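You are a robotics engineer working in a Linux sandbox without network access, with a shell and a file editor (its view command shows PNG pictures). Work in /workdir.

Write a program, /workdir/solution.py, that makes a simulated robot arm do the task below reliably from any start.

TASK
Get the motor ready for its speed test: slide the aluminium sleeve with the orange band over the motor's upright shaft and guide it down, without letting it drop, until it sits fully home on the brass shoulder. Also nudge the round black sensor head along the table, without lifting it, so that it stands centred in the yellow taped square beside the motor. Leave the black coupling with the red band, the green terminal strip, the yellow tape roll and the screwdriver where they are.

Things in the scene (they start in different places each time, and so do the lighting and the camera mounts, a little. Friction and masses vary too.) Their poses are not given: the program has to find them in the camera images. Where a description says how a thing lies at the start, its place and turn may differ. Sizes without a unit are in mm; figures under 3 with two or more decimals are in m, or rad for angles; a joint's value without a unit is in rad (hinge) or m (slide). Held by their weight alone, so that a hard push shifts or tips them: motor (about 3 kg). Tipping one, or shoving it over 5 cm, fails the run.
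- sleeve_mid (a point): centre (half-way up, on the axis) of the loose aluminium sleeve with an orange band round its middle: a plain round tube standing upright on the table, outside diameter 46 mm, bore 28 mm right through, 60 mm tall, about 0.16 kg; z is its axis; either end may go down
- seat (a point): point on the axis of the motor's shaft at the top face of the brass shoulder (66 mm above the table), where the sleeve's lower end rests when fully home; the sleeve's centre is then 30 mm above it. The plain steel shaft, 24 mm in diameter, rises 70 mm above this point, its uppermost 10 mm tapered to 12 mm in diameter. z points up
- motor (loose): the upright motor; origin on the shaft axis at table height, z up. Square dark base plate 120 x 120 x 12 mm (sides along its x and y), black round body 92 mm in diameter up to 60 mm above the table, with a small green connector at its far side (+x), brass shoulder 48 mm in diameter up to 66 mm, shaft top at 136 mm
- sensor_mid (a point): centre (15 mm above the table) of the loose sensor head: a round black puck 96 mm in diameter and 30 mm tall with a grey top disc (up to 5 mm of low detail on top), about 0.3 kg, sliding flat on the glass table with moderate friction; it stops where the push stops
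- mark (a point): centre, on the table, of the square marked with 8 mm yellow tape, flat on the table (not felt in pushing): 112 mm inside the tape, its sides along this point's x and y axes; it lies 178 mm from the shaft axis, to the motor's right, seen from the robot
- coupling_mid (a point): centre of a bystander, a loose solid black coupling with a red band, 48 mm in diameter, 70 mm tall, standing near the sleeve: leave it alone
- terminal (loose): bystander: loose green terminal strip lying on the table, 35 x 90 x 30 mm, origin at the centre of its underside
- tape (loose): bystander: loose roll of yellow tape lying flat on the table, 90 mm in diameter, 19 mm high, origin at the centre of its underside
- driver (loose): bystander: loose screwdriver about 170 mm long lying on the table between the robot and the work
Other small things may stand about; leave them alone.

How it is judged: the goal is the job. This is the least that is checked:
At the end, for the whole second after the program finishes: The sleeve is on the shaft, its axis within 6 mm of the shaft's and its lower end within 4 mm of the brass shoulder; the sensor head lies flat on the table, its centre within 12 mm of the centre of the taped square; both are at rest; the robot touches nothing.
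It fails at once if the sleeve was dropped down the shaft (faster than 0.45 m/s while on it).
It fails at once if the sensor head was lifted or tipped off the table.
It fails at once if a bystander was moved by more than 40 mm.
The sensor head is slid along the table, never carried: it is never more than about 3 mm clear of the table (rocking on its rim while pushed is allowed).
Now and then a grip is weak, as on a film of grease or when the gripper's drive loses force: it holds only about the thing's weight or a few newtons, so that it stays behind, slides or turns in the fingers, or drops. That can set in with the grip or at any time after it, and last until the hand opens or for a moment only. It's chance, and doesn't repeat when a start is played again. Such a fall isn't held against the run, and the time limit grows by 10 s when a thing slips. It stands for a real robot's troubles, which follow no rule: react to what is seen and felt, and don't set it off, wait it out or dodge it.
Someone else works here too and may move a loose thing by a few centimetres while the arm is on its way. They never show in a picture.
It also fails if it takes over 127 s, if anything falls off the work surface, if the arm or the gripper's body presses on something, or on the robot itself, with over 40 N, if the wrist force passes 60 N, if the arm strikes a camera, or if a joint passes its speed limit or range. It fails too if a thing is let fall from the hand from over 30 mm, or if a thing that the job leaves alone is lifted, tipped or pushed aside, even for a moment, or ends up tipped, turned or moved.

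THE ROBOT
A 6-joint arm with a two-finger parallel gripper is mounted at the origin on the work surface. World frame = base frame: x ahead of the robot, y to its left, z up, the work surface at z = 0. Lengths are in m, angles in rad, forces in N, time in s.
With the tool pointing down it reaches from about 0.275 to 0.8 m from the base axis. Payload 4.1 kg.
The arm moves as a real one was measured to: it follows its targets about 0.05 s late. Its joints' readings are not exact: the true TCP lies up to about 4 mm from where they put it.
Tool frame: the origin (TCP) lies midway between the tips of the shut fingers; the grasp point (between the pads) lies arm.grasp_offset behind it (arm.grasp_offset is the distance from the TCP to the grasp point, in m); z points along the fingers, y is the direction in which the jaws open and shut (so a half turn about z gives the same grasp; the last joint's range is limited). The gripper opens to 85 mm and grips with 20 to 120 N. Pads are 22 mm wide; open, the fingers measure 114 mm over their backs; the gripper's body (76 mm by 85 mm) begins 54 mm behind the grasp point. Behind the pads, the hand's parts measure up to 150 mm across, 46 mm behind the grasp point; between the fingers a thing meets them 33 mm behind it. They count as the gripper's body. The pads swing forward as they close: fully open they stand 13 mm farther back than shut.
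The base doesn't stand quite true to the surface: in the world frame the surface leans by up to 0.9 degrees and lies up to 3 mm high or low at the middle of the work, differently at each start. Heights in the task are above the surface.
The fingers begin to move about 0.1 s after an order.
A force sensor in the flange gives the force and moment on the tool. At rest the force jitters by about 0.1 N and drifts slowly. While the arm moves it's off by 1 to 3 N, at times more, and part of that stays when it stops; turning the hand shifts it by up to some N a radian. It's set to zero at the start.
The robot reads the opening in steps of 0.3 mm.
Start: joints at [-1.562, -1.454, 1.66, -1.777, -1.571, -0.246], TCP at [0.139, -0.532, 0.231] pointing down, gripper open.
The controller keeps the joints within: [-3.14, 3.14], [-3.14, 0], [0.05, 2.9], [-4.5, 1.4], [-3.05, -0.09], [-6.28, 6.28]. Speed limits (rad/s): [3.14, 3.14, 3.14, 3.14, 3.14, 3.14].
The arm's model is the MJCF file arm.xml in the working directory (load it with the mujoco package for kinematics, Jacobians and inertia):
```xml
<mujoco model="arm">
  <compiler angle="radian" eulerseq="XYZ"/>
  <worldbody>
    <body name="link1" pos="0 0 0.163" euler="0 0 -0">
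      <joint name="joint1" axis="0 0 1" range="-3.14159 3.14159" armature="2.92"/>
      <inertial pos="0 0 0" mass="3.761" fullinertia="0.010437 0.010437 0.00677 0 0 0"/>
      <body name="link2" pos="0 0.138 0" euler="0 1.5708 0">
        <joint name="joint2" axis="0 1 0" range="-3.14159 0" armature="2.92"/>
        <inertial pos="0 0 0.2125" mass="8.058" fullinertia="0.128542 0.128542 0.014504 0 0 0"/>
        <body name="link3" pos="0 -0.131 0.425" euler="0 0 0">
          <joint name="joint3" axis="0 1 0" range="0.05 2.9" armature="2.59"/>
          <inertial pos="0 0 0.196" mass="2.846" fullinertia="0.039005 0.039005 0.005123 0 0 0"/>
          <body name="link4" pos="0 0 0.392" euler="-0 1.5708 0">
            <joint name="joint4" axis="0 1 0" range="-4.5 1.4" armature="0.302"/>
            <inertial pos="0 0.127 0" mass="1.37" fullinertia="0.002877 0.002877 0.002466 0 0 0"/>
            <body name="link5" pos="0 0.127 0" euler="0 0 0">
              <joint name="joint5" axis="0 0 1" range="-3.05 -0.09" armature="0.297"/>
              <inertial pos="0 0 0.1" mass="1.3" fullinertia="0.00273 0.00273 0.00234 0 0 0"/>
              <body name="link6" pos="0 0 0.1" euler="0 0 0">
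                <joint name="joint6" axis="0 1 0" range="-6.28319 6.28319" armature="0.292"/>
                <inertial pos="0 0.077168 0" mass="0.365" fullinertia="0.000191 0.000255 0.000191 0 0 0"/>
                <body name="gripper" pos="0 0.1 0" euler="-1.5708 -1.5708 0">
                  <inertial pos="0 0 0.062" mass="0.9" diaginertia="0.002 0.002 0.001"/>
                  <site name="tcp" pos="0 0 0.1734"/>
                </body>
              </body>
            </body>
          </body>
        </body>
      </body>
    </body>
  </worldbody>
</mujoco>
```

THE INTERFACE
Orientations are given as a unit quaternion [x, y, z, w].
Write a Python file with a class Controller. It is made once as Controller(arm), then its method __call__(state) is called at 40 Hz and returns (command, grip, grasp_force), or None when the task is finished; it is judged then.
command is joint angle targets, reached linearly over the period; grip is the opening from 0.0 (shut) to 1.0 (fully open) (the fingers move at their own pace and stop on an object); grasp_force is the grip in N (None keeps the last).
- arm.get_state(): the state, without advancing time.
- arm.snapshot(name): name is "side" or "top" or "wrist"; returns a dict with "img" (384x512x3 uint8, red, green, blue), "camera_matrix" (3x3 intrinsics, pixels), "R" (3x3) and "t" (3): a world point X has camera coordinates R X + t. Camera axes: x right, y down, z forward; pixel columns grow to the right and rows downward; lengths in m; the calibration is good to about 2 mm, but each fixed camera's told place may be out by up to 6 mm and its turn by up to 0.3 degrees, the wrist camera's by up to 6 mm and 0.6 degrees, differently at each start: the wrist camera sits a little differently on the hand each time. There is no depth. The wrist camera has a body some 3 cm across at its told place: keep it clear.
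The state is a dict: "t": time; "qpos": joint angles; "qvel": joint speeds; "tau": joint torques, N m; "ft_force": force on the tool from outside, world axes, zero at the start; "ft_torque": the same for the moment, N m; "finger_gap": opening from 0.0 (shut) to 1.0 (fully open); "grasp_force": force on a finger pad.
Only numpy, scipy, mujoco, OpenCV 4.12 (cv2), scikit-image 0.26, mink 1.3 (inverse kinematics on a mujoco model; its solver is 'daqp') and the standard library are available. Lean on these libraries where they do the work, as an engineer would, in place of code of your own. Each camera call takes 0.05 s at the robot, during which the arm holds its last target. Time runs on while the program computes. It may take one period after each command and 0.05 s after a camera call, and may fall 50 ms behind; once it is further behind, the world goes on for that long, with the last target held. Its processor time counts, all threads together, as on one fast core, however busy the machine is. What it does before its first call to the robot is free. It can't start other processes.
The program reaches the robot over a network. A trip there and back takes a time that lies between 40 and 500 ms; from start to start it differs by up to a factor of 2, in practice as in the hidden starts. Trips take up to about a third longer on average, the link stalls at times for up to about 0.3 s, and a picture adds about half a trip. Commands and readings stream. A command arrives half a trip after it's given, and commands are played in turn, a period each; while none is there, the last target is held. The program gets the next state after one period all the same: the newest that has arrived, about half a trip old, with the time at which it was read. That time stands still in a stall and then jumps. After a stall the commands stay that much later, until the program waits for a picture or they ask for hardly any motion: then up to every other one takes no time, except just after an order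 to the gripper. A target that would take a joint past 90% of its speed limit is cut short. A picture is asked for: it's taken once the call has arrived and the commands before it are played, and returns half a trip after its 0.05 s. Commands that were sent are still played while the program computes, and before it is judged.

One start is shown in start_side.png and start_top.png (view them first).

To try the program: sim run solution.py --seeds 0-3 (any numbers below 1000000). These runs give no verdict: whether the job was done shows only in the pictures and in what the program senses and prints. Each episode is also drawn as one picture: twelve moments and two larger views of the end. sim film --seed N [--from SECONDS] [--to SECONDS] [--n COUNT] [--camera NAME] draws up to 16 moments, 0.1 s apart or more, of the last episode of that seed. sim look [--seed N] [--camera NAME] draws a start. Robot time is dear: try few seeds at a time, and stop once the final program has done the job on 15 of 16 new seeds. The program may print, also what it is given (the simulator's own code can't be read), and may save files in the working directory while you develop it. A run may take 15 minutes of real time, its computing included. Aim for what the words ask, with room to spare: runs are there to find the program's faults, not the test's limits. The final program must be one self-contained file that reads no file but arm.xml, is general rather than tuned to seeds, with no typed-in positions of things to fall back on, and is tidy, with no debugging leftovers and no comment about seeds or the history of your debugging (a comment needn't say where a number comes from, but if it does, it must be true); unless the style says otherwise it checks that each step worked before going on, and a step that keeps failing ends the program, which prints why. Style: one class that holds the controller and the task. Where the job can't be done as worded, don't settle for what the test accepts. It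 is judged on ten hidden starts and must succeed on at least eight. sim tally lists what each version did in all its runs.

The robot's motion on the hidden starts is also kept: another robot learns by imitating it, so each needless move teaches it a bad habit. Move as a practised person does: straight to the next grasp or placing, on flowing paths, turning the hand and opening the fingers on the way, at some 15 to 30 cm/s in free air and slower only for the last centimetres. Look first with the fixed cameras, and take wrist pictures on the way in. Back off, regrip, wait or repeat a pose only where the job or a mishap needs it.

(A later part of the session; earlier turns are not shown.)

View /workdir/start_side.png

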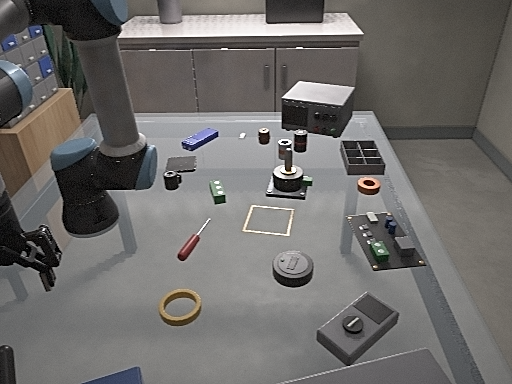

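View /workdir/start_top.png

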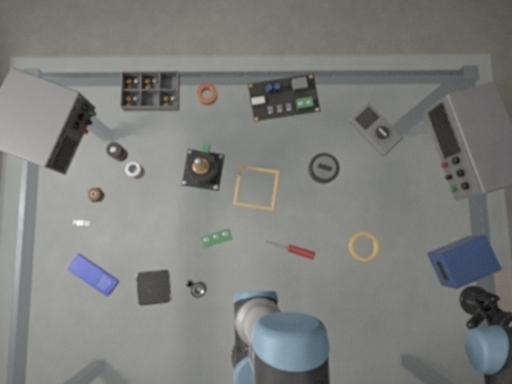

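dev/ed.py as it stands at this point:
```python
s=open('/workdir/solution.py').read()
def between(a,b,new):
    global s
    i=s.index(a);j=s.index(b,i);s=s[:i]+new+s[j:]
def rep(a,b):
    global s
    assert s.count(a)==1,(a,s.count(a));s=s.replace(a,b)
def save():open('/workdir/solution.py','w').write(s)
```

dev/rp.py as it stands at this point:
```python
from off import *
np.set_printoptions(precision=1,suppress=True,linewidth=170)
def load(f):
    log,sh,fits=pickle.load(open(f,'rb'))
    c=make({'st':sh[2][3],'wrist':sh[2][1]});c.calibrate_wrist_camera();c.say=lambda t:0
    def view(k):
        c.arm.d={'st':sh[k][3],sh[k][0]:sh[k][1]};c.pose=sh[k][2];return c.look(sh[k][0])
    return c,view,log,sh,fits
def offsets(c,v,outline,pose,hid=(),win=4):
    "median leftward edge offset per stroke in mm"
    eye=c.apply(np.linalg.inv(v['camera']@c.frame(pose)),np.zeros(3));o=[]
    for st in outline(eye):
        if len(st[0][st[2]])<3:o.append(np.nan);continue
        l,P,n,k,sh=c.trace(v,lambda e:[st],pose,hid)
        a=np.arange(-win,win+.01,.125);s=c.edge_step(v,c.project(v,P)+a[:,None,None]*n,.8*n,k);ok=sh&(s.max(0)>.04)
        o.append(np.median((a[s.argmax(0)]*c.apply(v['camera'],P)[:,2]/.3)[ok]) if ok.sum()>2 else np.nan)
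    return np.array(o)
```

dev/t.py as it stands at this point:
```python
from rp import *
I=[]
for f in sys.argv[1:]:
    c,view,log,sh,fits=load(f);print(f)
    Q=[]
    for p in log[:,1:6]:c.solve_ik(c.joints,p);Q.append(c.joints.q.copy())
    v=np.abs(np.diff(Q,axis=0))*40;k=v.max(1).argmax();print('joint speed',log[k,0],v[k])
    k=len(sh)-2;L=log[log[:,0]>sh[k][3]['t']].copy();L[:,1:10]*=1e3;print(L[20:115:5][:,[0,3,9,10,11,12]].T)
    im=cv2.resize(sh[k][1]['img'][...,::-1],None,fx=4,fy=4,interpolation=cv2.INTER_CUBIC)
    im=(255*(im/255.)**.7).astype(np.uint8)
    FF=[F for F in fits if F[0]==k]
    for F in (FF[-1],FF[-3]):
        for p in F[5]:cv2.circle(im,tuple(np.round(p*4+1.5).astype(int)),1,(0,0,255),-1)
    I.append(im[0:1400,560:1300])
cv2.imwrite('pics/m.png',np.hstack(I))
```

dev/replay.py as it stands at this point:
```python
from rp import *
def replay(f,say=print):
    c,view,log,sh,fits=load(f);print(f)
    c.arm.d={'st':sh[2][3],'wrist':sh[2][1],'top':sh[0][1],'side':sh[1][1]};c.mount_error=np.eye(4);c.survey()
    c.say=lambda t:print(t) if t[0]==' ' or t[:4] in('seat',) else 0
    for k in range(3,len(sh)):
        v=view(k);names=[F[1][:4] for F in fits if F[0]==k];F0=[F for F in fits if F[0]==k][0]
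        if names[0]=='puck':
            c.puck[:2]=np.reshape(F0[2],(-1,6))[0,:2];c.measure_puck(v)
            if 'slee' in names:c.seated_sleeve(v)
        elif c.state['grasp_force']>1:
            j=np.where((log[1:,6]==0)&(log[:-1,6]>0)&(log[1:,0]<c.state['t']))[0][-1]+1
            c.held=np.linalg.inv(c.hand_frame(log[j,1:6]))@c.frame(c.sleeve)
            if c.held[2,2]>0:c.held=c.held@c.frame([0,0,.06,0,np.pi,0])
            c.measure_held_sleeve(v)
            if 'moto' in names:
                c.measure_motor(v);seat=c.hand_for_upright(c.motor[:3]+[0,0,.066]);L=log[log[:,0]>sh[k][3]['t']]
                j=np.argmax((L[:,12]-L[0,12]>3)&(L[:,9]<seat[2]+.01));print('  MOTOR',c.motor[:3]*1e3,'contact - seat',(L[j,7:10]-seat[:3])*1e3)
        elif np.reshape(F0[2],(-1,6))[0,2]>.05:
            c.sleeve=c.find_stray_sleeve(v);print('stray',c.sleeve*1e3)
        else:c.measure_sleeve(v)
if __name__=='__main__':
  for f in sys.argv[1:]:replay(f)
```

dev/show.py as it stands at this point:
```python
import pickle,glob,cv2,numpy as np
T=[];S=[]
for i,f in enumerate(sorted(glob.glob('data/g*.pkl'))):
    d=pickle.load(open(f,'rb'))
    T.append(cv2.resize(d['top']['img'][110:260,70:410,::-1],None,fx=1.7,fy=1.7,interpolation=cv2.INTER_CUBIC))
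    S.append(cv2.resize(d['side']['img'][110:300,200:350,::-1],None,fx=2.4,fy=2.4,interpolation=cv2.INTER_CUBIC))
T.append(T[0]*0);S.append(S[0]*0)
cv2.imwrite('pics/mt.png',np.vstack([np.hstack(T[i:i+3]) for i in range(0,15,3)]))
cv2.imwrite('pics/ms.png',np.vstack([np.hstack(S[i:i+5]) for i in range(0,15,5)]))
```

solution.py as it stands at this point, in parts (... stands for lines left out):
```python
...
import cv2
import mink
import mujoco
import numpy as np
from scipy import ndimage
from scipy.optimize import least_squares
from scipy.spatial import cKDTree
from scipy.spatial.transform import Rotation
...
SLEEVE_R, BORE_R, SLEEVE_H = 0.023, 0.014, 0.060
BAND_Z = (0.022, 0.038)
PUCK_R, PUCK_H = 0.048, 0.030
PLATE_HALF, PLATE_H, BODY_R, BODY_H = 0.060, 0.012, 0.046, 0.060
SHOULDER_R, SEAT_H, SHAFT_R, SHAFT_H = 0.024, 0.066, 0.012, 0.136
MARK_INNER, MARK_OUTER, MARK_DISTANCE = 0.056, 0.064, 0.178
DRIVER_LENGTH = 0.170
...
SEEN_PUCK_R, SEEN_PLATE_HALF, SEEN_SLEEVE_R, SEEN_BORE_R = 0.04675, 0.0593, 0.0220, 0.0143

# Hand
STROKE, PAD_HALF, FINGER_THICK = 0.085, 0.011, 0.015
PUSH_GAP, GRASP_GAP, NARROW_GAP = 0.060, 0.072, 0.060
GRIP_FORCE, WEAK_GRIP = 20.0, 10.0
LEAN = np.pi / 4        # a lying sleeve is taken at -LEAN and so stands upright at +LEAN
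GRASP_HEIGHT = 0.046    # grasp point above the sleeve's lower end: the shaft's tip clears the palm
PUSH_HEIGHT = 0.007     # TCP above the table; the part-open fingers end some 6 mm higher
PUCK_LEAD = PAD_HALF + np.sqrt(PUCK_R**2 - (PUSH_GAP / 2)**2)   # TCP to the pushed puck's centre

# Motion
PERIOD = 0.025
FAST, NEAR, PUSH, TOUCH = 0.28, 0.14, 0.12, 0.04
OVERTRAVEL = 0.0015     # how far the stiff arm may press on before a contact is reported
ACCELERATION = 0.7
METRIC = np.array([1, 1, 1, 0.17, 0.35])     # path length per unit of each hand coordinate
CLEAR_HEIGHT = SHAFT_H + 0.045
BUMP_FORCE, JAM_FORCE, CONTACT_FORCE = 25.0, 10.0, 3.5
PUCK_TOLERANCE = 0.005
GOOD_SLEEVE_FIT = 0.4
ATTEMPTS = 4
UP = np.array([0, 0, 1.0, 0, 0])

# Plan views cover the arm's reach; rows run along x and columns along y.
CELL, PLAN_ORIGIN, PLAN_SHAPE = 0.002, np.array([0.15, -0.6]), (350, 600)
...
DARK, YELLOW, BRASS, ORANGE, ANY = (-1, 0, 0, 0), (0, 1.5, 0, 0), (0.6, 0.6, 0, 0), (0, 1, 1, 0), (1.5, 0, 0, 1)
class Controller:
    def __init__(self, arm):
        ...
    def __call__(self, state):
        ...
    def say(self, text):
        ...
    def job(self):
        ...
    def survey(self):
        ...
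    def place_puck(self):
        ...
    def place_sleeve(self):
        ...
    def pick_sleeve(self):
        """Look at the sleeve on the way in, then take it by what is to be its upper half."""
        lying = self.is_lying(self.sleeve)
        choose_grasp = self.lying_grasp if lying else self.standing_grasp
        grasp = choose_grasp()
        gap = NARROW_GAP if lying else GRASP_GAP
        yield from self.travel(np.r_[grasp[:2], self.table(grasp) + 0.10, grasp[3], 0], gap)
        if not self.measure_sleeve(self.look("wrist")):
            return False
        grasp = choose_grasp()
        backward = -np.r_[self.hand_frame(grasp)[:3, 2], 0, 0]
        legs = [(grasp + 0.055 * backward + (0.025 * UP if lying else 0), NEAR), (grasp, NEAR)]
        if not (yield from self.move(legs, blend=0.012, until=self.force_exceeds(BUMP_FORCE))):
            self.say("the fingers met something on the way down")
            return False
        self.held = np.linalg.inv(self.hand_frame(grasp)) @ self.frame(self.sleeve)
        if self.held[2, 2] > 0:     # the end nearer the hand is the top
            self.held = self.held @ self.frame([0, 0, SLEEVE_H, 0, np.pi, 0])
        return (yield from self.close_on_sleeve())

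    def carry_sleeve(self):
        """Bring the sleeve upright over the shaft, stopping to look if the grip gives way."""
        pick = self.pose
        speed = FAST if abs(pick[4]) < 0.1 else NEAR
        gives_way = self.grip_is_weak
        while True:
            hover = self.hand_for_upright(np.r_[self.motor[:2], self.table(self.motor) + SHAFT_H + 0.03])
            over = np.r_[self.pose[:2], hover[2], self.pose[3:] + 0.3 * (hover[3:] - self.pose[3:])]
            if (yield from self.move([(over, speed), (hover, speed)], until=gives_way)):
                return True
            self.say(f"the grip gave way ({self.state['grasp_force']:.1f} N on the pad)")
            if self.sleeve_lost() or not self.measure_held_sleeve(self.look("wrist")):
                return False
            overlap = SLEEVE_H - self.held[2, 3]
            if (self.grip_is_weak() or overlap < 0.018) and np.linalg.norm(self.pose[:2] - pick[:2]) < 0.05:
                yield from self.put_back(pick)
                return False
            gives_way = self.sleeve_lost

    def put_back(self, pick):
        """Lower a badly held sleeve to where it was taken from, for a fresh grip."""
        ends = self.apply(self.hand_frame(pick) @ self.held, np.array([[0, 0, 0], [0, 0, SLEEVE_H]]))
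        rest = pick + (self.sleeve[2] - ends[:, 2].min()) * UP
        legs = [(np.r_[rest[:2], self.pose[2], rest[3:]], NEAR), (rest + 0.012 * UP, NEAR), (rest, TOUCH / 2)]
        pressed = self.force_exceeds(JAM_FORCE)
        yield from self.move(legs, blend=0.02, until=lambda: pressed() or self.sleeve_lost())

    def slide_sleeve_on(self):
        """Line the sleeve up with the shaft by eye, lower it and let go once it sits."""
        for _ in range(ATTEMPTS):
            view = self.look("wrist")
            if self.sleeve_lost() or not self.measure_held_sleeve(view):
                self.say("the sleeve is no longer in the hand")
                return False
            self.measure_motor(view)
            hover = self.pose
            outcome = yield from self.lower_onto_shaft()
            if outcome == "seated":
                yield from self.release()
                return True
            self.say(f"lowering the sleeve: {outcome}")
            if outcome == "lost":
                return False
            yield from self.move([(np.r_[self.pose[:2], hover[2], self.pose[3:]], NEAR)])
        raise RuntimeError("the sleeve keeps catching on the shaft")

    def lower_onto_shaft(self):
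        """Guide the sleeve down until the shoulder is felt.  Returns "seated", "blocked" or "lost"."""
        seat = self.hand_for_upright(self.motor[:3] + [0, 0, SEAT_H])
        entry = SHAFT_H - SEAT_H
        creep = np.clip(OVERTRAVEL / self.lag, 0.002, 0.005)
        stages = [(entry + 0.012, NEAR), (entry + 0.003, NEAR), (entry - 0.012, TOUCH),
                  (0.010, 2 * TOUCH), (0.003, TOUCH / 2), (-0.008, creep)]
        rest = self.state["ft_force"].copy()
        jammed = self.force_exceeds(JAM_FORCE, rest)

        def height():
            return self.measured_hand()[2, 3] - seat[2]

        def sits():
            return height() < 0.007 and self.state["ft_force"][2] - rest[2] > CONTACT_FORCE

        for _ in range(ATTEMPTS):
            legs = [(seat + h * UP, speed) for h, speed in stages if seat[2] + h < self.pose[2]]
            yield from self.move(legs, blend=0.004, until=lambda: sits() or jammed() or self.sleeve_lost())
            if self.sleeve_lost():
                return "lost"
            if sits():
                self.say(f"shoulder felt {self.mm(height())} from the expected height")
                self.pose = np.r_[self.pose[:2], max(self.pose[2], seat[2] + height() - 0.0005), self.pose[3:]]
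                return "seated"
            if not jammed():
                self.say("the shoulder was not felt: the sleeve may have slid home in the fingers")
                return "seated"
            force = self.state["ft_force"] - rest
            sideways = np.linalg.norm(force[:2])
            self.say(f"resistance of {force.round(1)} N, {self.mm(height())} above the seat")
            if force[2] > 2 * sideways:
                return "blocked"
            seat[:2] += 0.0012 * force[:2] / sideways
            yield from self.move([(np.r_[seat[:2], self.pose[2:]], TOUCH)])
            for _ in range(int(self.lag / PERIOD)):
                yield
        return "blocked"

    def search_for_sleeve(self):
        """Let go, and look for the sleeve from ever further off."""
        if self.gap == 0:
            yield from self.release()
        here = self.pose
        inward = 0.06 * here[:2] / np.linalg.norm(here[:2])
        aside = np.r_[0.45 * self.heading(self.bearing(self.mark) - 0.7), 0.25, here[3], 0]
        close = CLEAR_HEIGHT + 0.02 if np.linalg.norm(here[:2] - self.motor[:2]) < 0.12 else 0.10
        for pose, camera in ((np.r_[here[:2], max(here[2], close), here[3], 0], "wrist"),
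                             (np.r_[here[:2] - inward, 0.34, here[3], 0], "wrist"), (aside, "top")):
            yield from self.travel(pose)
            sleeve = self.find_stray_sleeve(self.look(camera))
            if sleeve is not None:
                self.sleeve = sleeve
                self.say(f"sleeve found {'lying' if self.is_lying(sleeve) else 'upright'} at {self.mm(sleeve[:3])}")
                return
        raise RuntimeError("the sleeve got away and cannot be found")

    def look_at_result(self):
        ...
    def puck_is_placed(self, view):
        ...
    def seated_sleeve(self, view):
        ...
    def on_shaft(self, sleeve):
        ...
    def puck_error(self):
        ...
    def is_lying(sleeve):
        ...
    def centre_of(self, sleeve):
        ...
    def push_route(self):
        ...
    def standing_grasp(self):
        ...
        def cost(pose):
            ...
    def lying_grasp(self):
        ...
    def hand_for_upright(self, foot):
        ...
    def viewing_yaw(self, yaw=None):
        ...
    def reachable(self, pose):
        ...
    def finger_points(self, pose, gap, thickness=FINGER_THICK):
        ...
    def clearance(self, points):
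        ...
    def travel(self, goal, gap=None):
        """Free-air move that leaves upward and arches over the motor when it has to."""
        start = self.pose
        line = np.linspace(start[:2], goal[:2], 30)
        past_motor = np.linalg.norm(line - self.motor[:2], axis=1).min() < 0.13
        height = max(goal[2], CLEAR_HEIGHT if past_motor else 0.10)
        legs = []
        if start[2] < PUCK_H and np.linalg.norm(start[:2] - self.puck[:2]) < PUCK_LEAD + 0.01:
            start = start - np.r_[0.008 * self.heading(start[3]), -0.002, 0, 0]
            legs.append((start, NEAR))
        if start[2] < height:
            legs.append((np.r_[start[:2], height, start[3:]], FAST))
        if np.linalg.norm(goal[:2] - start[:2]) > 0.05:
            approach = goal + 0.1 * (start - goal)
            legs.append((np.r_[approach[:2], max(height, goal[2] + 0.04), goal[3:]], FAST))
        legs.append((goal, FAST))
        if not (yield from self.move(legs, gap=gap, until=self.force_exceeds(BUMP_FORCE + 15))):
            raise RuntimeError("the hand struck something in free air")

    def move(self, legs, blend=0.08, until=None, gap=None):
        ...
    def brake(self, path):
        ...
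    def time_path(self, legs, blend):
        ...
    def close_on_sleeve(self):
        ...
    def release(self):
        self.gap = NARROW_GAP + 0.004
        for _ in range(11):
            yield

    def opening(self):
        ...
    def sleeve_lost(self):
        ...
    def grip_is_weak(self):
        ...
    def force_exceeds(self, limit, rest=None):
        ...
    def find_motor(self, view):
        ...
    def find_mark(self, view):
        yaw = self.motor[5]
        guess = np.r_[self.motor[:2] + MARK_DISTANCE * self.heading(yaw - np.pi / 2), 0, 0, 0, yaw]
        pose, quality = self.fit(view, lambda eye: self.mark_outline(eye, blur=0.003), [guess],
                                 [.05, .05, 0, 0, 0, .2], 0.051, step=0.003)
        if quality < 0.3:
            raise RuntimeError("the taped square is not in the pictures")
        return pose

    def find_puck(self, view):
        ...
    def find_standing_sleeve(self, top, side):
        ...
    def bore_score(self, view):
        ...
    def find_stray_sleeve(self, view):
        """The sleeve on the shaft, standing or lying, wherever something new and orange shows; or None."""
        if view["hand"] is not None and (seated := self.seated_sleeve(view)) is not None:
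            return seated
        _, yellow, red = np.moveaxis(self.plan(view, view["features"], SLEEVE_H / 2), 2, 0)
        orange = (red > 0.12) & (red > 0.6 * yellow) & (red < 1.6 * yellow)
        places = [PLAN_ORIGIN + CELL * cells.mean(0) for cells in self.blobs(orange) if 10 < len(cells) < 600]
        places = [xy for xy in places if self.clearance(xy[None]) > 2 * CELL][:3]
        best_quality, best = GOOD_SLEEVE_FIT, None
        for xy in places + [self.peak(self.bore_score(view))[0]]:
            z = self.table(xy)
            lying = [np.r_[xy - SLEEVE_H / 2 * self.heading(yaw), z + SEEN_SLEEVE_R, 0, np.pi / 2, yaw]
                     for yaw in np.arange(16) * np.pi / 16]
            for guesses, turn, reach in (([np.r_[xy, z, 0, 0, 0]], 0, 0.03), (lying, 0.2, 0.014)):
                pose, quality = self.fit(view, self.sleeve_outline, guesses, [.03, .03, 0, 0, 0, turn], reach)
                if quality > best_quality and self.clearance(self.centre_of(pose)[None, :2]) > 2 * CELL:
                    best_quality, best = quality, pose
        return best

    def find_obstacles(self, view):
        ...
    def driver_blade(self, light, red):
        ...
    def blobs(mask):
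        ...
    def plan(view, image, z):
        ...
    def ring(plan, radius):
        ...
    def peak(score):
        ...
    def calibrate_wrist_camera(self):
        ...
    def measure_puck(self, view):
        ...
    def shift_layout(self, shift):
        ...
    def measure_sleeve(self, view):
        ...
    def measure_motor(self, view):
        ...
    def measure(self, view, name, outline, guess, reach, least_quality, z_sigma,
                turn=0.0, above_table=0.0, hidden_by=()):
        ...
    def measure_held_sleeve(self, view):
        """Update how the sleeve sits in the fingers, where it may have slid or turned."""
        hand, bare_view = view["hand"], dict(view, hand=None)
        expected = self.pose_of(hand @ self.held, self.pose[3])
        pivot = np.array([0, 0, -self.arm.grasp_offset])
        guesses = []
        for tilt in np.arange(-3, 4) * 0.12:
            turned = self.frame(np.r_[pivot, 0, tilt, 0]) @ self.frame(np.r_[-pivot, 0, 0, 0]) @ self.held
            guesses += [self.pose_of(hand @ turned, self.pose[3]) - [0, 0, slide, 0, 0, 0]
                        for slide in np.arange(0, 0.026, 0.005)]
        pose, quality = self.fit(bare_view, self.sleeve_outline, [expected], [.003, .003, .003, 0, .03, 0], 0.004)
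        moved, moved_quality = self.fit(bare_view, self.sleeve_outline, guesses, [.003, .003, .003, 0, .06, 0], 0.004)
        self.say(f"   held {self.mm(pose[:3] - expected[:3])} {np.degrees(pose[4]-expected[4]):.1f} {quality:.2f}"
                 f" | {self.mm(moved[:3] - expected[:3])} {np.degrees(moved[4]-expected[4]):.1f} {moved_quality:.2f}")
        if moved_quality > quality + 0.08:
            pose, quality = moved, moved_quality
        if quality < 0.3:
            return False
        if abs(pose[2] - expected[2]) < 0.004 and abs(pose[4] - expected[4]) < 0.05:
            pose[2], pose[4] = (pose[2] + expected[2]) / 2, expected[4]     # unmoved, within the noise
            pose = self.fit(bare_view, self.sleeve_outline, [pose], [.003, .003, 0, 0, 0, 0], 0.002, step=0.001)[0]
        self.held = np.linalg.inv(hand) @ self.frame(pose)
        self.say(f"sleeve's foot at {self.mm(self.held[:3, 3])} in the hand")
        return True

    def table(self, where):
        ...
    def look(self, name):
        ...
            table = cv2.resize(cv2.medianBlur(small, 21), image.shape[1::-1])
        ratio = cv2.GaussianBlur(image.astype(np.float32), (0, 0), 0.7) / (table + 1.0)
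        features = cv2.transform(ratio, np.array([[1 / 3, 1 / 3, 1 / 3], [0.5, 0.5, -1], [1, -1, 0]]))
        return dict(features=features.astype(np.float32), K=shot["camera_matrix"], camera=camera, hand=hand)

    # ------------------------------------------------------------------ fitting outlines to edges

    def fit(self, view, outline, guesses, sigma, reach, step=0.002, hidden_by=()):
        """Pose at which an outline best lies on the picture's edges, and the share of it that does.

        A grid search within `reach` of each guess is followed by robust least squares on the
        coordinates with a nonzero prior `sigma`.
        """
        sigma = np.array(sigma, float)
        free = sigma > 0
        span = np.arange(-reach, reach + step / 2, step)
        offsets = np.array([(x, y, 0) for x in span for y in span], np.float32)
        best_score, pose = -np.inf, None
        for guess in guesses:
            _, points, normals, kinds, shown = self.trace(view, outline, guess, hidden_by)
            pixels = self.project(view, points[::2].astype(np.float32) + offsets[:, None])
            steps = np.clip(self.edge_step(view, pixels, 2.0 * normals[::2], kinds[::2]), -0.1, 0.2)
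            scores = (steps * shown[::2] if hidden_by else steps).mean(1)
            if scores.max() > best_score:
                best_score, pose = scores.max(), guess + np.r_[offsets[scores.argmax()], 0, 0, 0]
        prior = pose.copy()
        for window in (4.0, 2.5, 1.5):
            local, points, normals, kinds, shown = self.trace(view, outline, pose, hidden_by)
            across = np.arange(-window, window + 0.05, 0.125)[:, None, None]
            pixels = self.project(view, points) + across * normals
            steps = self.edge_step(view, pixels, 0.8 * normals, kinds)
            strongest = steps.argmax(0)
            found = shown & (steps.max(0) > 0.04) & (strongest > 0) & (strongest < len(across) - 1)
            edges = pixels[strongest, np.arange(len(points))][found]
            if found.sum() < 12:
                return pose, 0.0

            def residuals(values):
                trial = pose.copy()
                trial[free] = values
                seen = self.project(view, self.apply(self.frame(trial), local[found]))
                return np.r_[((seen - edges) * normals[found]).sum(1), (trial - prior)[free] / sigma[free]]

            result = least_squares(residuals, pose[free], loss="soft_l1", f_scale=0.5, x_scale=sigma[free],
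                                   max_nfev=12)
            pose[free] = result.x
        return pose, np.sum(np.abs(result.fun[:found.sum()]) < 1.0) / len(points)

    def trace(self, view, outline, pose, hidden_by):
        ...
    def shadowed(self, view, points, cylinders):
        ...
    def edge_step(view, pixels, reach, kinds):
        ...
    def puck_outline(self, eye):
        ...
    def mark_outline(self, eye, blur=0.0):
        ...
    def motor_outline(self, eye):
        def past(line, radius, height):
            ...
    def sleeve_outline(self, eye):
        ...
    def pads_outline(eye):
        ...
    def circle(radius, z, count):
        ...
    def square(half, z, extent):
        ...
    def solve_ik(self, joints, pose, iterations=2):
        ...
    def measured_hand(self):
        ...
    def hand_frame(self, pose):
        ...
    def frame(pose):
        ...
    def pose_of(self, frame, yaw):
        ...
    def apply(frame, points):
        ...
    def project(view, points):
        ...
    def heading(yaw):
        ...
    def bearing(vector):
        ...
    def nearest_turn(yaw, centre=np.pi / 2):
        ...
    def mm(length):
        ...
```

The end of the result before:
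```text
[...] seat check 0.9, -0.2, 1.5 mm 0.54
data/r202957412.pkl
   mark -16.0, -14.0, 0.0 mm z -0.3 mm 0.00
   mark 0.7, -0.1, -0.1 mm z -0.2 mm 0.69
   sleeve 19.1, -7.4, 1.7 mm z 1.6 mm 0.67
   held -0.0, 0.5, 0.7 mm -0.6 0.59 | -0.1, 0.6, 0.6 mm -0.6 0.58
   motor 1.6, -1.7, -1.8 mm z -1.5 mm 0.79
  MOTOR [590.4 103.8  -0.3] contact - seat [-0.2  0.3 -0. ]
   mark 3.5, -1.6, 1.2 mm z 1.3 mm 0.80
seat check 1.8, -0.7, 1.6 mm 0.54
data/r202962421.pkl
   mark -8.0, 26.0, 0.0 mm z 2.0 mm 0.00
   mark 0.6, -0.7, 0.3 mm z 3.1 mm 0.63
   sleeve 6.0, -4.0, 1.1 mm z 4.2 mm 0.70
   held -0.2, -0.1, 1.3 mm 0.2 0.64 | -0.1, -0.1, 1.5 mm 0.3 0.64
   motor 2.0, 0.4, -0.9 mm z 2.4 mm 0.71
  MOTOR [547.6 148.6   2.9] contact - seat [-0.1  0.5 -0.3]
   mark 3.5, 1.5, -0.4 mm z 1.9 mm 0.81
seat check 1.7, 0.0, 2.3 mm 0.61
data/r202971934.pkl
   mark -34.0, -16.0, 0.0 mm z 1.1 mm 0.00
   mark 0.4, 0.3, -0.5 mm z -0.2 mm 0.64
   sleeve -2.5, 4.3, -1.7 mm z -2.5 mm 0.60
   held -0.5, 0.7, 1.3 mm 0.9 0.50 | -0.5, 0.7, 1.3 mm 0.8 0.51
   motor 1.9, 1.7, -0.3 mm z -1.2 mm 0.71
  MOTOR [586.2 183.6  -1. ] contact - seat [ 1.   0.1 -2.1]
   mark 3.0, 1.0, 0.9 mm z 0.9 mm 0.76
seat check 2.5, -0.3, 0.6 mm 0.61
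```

```bash
cd /workdir/dev; python - <<'E'
from ed import *
rep("GRASP_HEIGHT = 0.046","GRASP_HEIGHT = 0.047")
rep('''        yield from self.travel(np.r_[grasp[:2], self.table(grasp) + 0.10, grasp[3], 0], gap)
        if not self.measure_sleeve(self.look("wrist")):
            return False
        grasp = choose_grasp()
''','''        above = np.r_[grasp[:2], self.table(grasp) + LOOK_HEIGHT, grasp[3], 0]
        if lying or np.linalg.norm(above[:3] - self.pose[:3]) > 0.04:   # else it was just found from here
            yield from self.travel(above, gap)
            if not self.measure_sleeve(self.look("wrist")):
                return False
            grasp = choose_grasp()
        self.gap = gap
''')
rep("CLEAR_HEIGHT = SHAFT_H + 0.045\n","CLEAR_HEIGHT = SHAFT_H + 0.045      # TCP height for passing over the motor\nLOOK_HEIGHT = 0.10                  # and over everything else\n")
rep("< 0.12 else 0.10\n","< 0.12 else LOOK_HEIGHT\n")
rep("past_motor else 0.10)","past_motor else LOOK_HEIGHT)")
rep('''            if self.sleeve_lost() or not self.measure_held_sleeve(self.look("wrist")):
                return False
''','''            if self.sleeve_lost() or not self.measure_held_sleeve(self.look("wrist")):
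                return False
''')
between("    def slide_sleeve_on(","    def search_for_sleeve(",'''    def slide_sleeve_on(self):
        """Line the sleeve up with the shaft by eye, lower it and let go once it sits."""
        hover = self.pose
        for _ in range(ATTEMPTS):
            view = self.look("wrist")
            if not self.measure_held_sleeve(view):
                return False
            self.measure_motor(view)
            if (yield from self.lower_onto_shaft()):
                yield from self.release()
                return True
            if self.sleeve_lost():
                self.say("the sleeve slipped out of the fingers")
                return False
            self.say("the sleeve caught on the shaft")
            yield from self.move([(np.r_[self.pose[:2], hover[2], self.pose[3:]], NEAR)])
        raise RuntimeError("the sleeve keeps catching on the shaft")

    def lower_onto_shaft(self):
        """Guide the sleeve down until the shoulder is felt.  False if it is blocked or lost."""
        foot = self.motor[:3] + [0, 0, SEAT_H]
        entry = SHAFT_H - SEAT_H
        creep = np.clip(OVERTRAVEL / self.lag, 0.002, 0.005)
        stages = [(entry + 0.012, NEAR), (entry + 0.003, NEAR), (entry - 0.012, TOUCH),
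                  (0.010, 2 * TOUCH), (0.003, TOUCH / 2), (-0.0055, creep)]     # (height, speed down to it)
        rest = self.state["ft_force"].copy()
        jammed = self.force_exceeds(JAM_FORCE, rest)

        def height():
            return self.measured_hand()[2, 3] - seat[2]

        def sits():
            return height() < 0.007 and self.state["ft_force"][2] - rest[2] > CONTACT_FORCE

        for _ in range(ATTEMPTS):
            seat = self.hand_for_upright(foot)
            gives_way = self.sleeve_lost if self.grip_is_weak() else self.grip_is_weak
            legs = [(seat + h * UP, speed) for h, speed in stages if seat[2] + h < self.pose[2]]
            if (yield from self.move(legs, blend=0.004, until=lambda: sits() or jammed() or gives_way())):
                self.say("the shoulder was not felt: the sleeve may have slid home in the fingers")
                return True
            force = self.state["ft_force"] - rest
            if force[2] > CONTACT_FORCE:    # take back the overtravel
                self.pose = np.r_[self.pose[:2], seat[2] + height() - 0.0005, self.pose[3:]]
            if sits():
                self.say(f"shoulder felt {self.mm(height())} from the expected height")
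                return True
            self.say(f"stopped {self.mm(height())} above the seat: force {force.round(1)} N, "
                     f"{self.state['grasp_force']:.0f} N on the pad")
            sideways = np.linalg.norm(force[:2])
            pressing = jammed() and force[2] > 2 * sideways
            if jammed() and not pressing:
                give = 0.0012 * force[:2] / sideways
                foot[:2] += give
                yield from self.move([(self.pose + np.r_[give, 0, 0, 0], TOUCH)])
            yield
            if not self.measure_held_sleeve(self.look("wrist")):
                return False
            if pressing and self.pose[2] - self.hand_for_upright(foot)[2] > 0.02:
                return False
        return False

''')
rep('''            if (yield from self.move(legs, blend=0.004, until=lambda: sits() or jammed() or gives_way())):
''','''            if (yield from self.move(legs, blend=0.004, until=lambda: sits() or jammed() or gives_way())):
''')
rep('''        """Update how the sleeve sits in the fingers, where it may have slid or turned."""
''','''        """Update how the sleeve sits in the fingers, where it may have slid or turned.  False if it is gone."""
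        if self.sleeve_lost():
            self.say("the sleeve is no longer in the hand")
            return False
''')
rep("[.003, .003, .003, 0, .06, 0], 0.004)","[.003, .003, .003, 0, .06, 0],\n                                        0.004, finalists=4)")
rep('''        if quality < 0.3:
            return False
        if abs(''','''        if quality < 0.3:
            self.say("the held sleeve shows poorly: going by where it was gripped")
            return True
        if abs(''')
between("    def fit(self","        for window in",'''    def fit(self, view, outline, guesses, sigma, reach, step=0.002, hidden_by=(), finalists=1):
        """Pose at which an outline best lies on the picture's edges, and the share of it that does.

        Each guess is shifted over a grid within `reach`; the best finalists are then refined.
        """
        span = np.arange(-reach, reach + step / 2, step)
        offsets = np.array([(x, y, 0) for x in span for y in span], np.float32)
        starts = []
        for guess in guesses:
            _, points, normals, kinds, shown = self.trace(view, outline, guess, hidden_by)
            pixels = self.project(view, points[::2].astype(np.float32) + offsets[:, None])
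            steps = np.clip(self.edge_step(view, pixels, 2.0 * normals[::2], kinds[::2]), -0.1, 0.2)
            scores = (steps * shown[::2] if hidden_by else steps).mean(1)
            starts.append((scores.max(), guess + np.r_[offsets[scores.argmax()], 0, 0, 0]))
        starts.sort(key=lambda start: -start[0])
        results = [self.refine(view, outline, pose, np.array(sigma, float), hidden_by)
                   for _, pose in starts[:finalists]]
        return max(results, key=lambda result: result[1])

    def refine(self, view, outline, prior, sigma, hidden_by):
        """Robust least squares on the nearby edges, over the coordinates with a nonzero prior `sigma`."""
        pose, free = prior.copy(), sigma > 0
''')
rep("[.03, .03, 0, 0, 0, turn], reach)","[.03, .03, 0, 0, 0, turn], reach,\n                                         finalists=2)")
rep('''            scores = (steps''','''            scores = (steps''')
rep('''        self.gap = NARROW_GAP + 0.004
''','''        self.gap = GRASP_GAP if abs(self.pose[4]) < 0.2 else NARROW_GAP
''')
save()
E
cd ..; cat > dev/t.py <<'E'
from rp import *
for f in sorted(glob.glob('data/g*.pkl')):
    c=make(pickle.load(open(f,'rb')));c.say=lambda t:0;c.survey();of=c.fit;Q=[]
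    def fit(*a,**k):
        r=of(*a,**k);Q.append((int(r[0][0]*1e3),int(r[0][1]*1e3),int(r[0][4]),round(float(r[1]),2)));return r
    c.fit=fit;t=time.process_time();r=c.find_stray_sleeve(c.look('top'));print(c.sleeve[:2]*1e3,None if r is None else r*1e3,Q,round(time.process_time()-t,2))
E
python dev/t.py; python dev/replay.py data/r207*.pkl data/r206*.pkl | grep -E "held|stray"
```

```text
[508. 396.] None [(201, 173, 0, 0.32), (193, 153, 1, 0.41)] 0.11
[350. 388.] None [(149, -33, 0, 0.32), (117, -53, 1, 0.27)] 0.11
[382. 384.] [ 501.4  -44.4   22.     0.  1570.8 1426. ] [(560, -125, 0, 0.25), (558, -174, 1, 0.32), (500, -28, 0, 0.39), (501, -44, 1, 0.44), (197, 168, 0, 0.31), (193, 151, 1, 0.33)] 0.19
[630. 318.] [ 500.6  -98.8   22.     0.  1570.8 1608.6] [(278, -320, 0, 0.34), (319, -355, 1, 0.41), (579, -134, 0, 0.32), (565, -134, 1, 0.48), (499, -59, 0, 0.37), (500, -98, 1, 0.58), (199, 161, 0, 0.44), (186, 149, 1, 0.35)] 0.24
[490. 264.] [489.8 265.5   0.    0.    0.    0. ] [(314, -329, 0, 0.32), (348, -365, 1, 0.39), (600, -139, 0, 0.15), (550, -118, 1, 0.33), (473, -85, 0, 0.27), (465, -131, 1, 0.27), (489, 265, 0, 0.44), (487, 245, 1, 0.26)] 0.25
[624. 252.] None [(203, 168, 0, 0.33), (181, 155, 1, 0.4)] 0.11
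[478. 382.] None [(196, 165, 0, 0.32), (187, 151, 1, 0.33)] 0.11
[516. 354.] None [(195, 166, 0, 0.33), (170, 159, 1, 0.38)] 0.1
[596. 326.] None [(200, 166, 0, 0.4), (187, 152, 1, 0.36)] 0.11
[536. 388.] [ 473.5   85.2   22.     0.  1570.8 1775.6] [(467, 101, 0, 0.32), (473, 85, 1, 0.42), (204, 171, 0, 0.28), (195, 155, 1, 0.44)] 0.15
[398. 450.] [399.4 443.6   0.    0.    0.    0. ] [(399, 443, 0, 0.6), (406, 425, 1, 0.26)] 0.11
[542. 288.] None [(192, 167, 0, 0.37), (194, 145, 1, 0.34)] 0.1
[494. 460.] None [(204, 171, 0, 0.33), (187, 155, 1, 0.5)] 0.1
[468. 460.] [ 195.9  153.5   22.     0.  1570.8 1226.6] [(198, 172, 0, 0.37), (195, 153, 1, 0.46)] 0.1
stray [ 352.7  301.6   24.8    0.  1570.8  249.5]
   held -0.9, -0.3, -1.1 mm 1.5 0.58 | 3.9, 0.5, -5.6 mm -1.4 0.82
stray [ 495.3  368.7   24.     0.  1570.8   33.9]
   held 1.5, -5.1, 1.8 mm 2.8 0.60 | 0.6, 0.1, -3.5 mm -1.5 0.85
   held 0.9, 0.1, 0.6 mm -0.7 0.59 | 0.7, 0.1, 0.5 mm -0.4 0.61
   held -0.4, 0.5, -1.0 mm -0.3 0.62 | -0.5, 0.5, -1.1 mm -0.2 0.60
   held -0.2, 0.4, 0.6 mm -0.0 0.60 | -0.3, 0.2, 0.1 mm -0.4 0.59
   held -1.0, 0.3, -4.1 mm -0.3 0.64 | -1.1, 0.3, -4.1 mm -0.3 0.64
stray [629.1 246.6   1.4   0.    0.    0. ]
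   held -0.4, 0.4, 0.3 mm -0.1 0.53 | -0.6, 0.4, 0.0 mm -0.0 0.55
   held 1.0, 0.6, 1.7 mm -0.7 0.58 | 1.0, 0.6, 1.8 mm -0.6 0.57
   held -0.5, 0.6, -0.7 mm 0.0 0.65 | -0.5, 0.6, -0.7 mm 0.1 0.64
```

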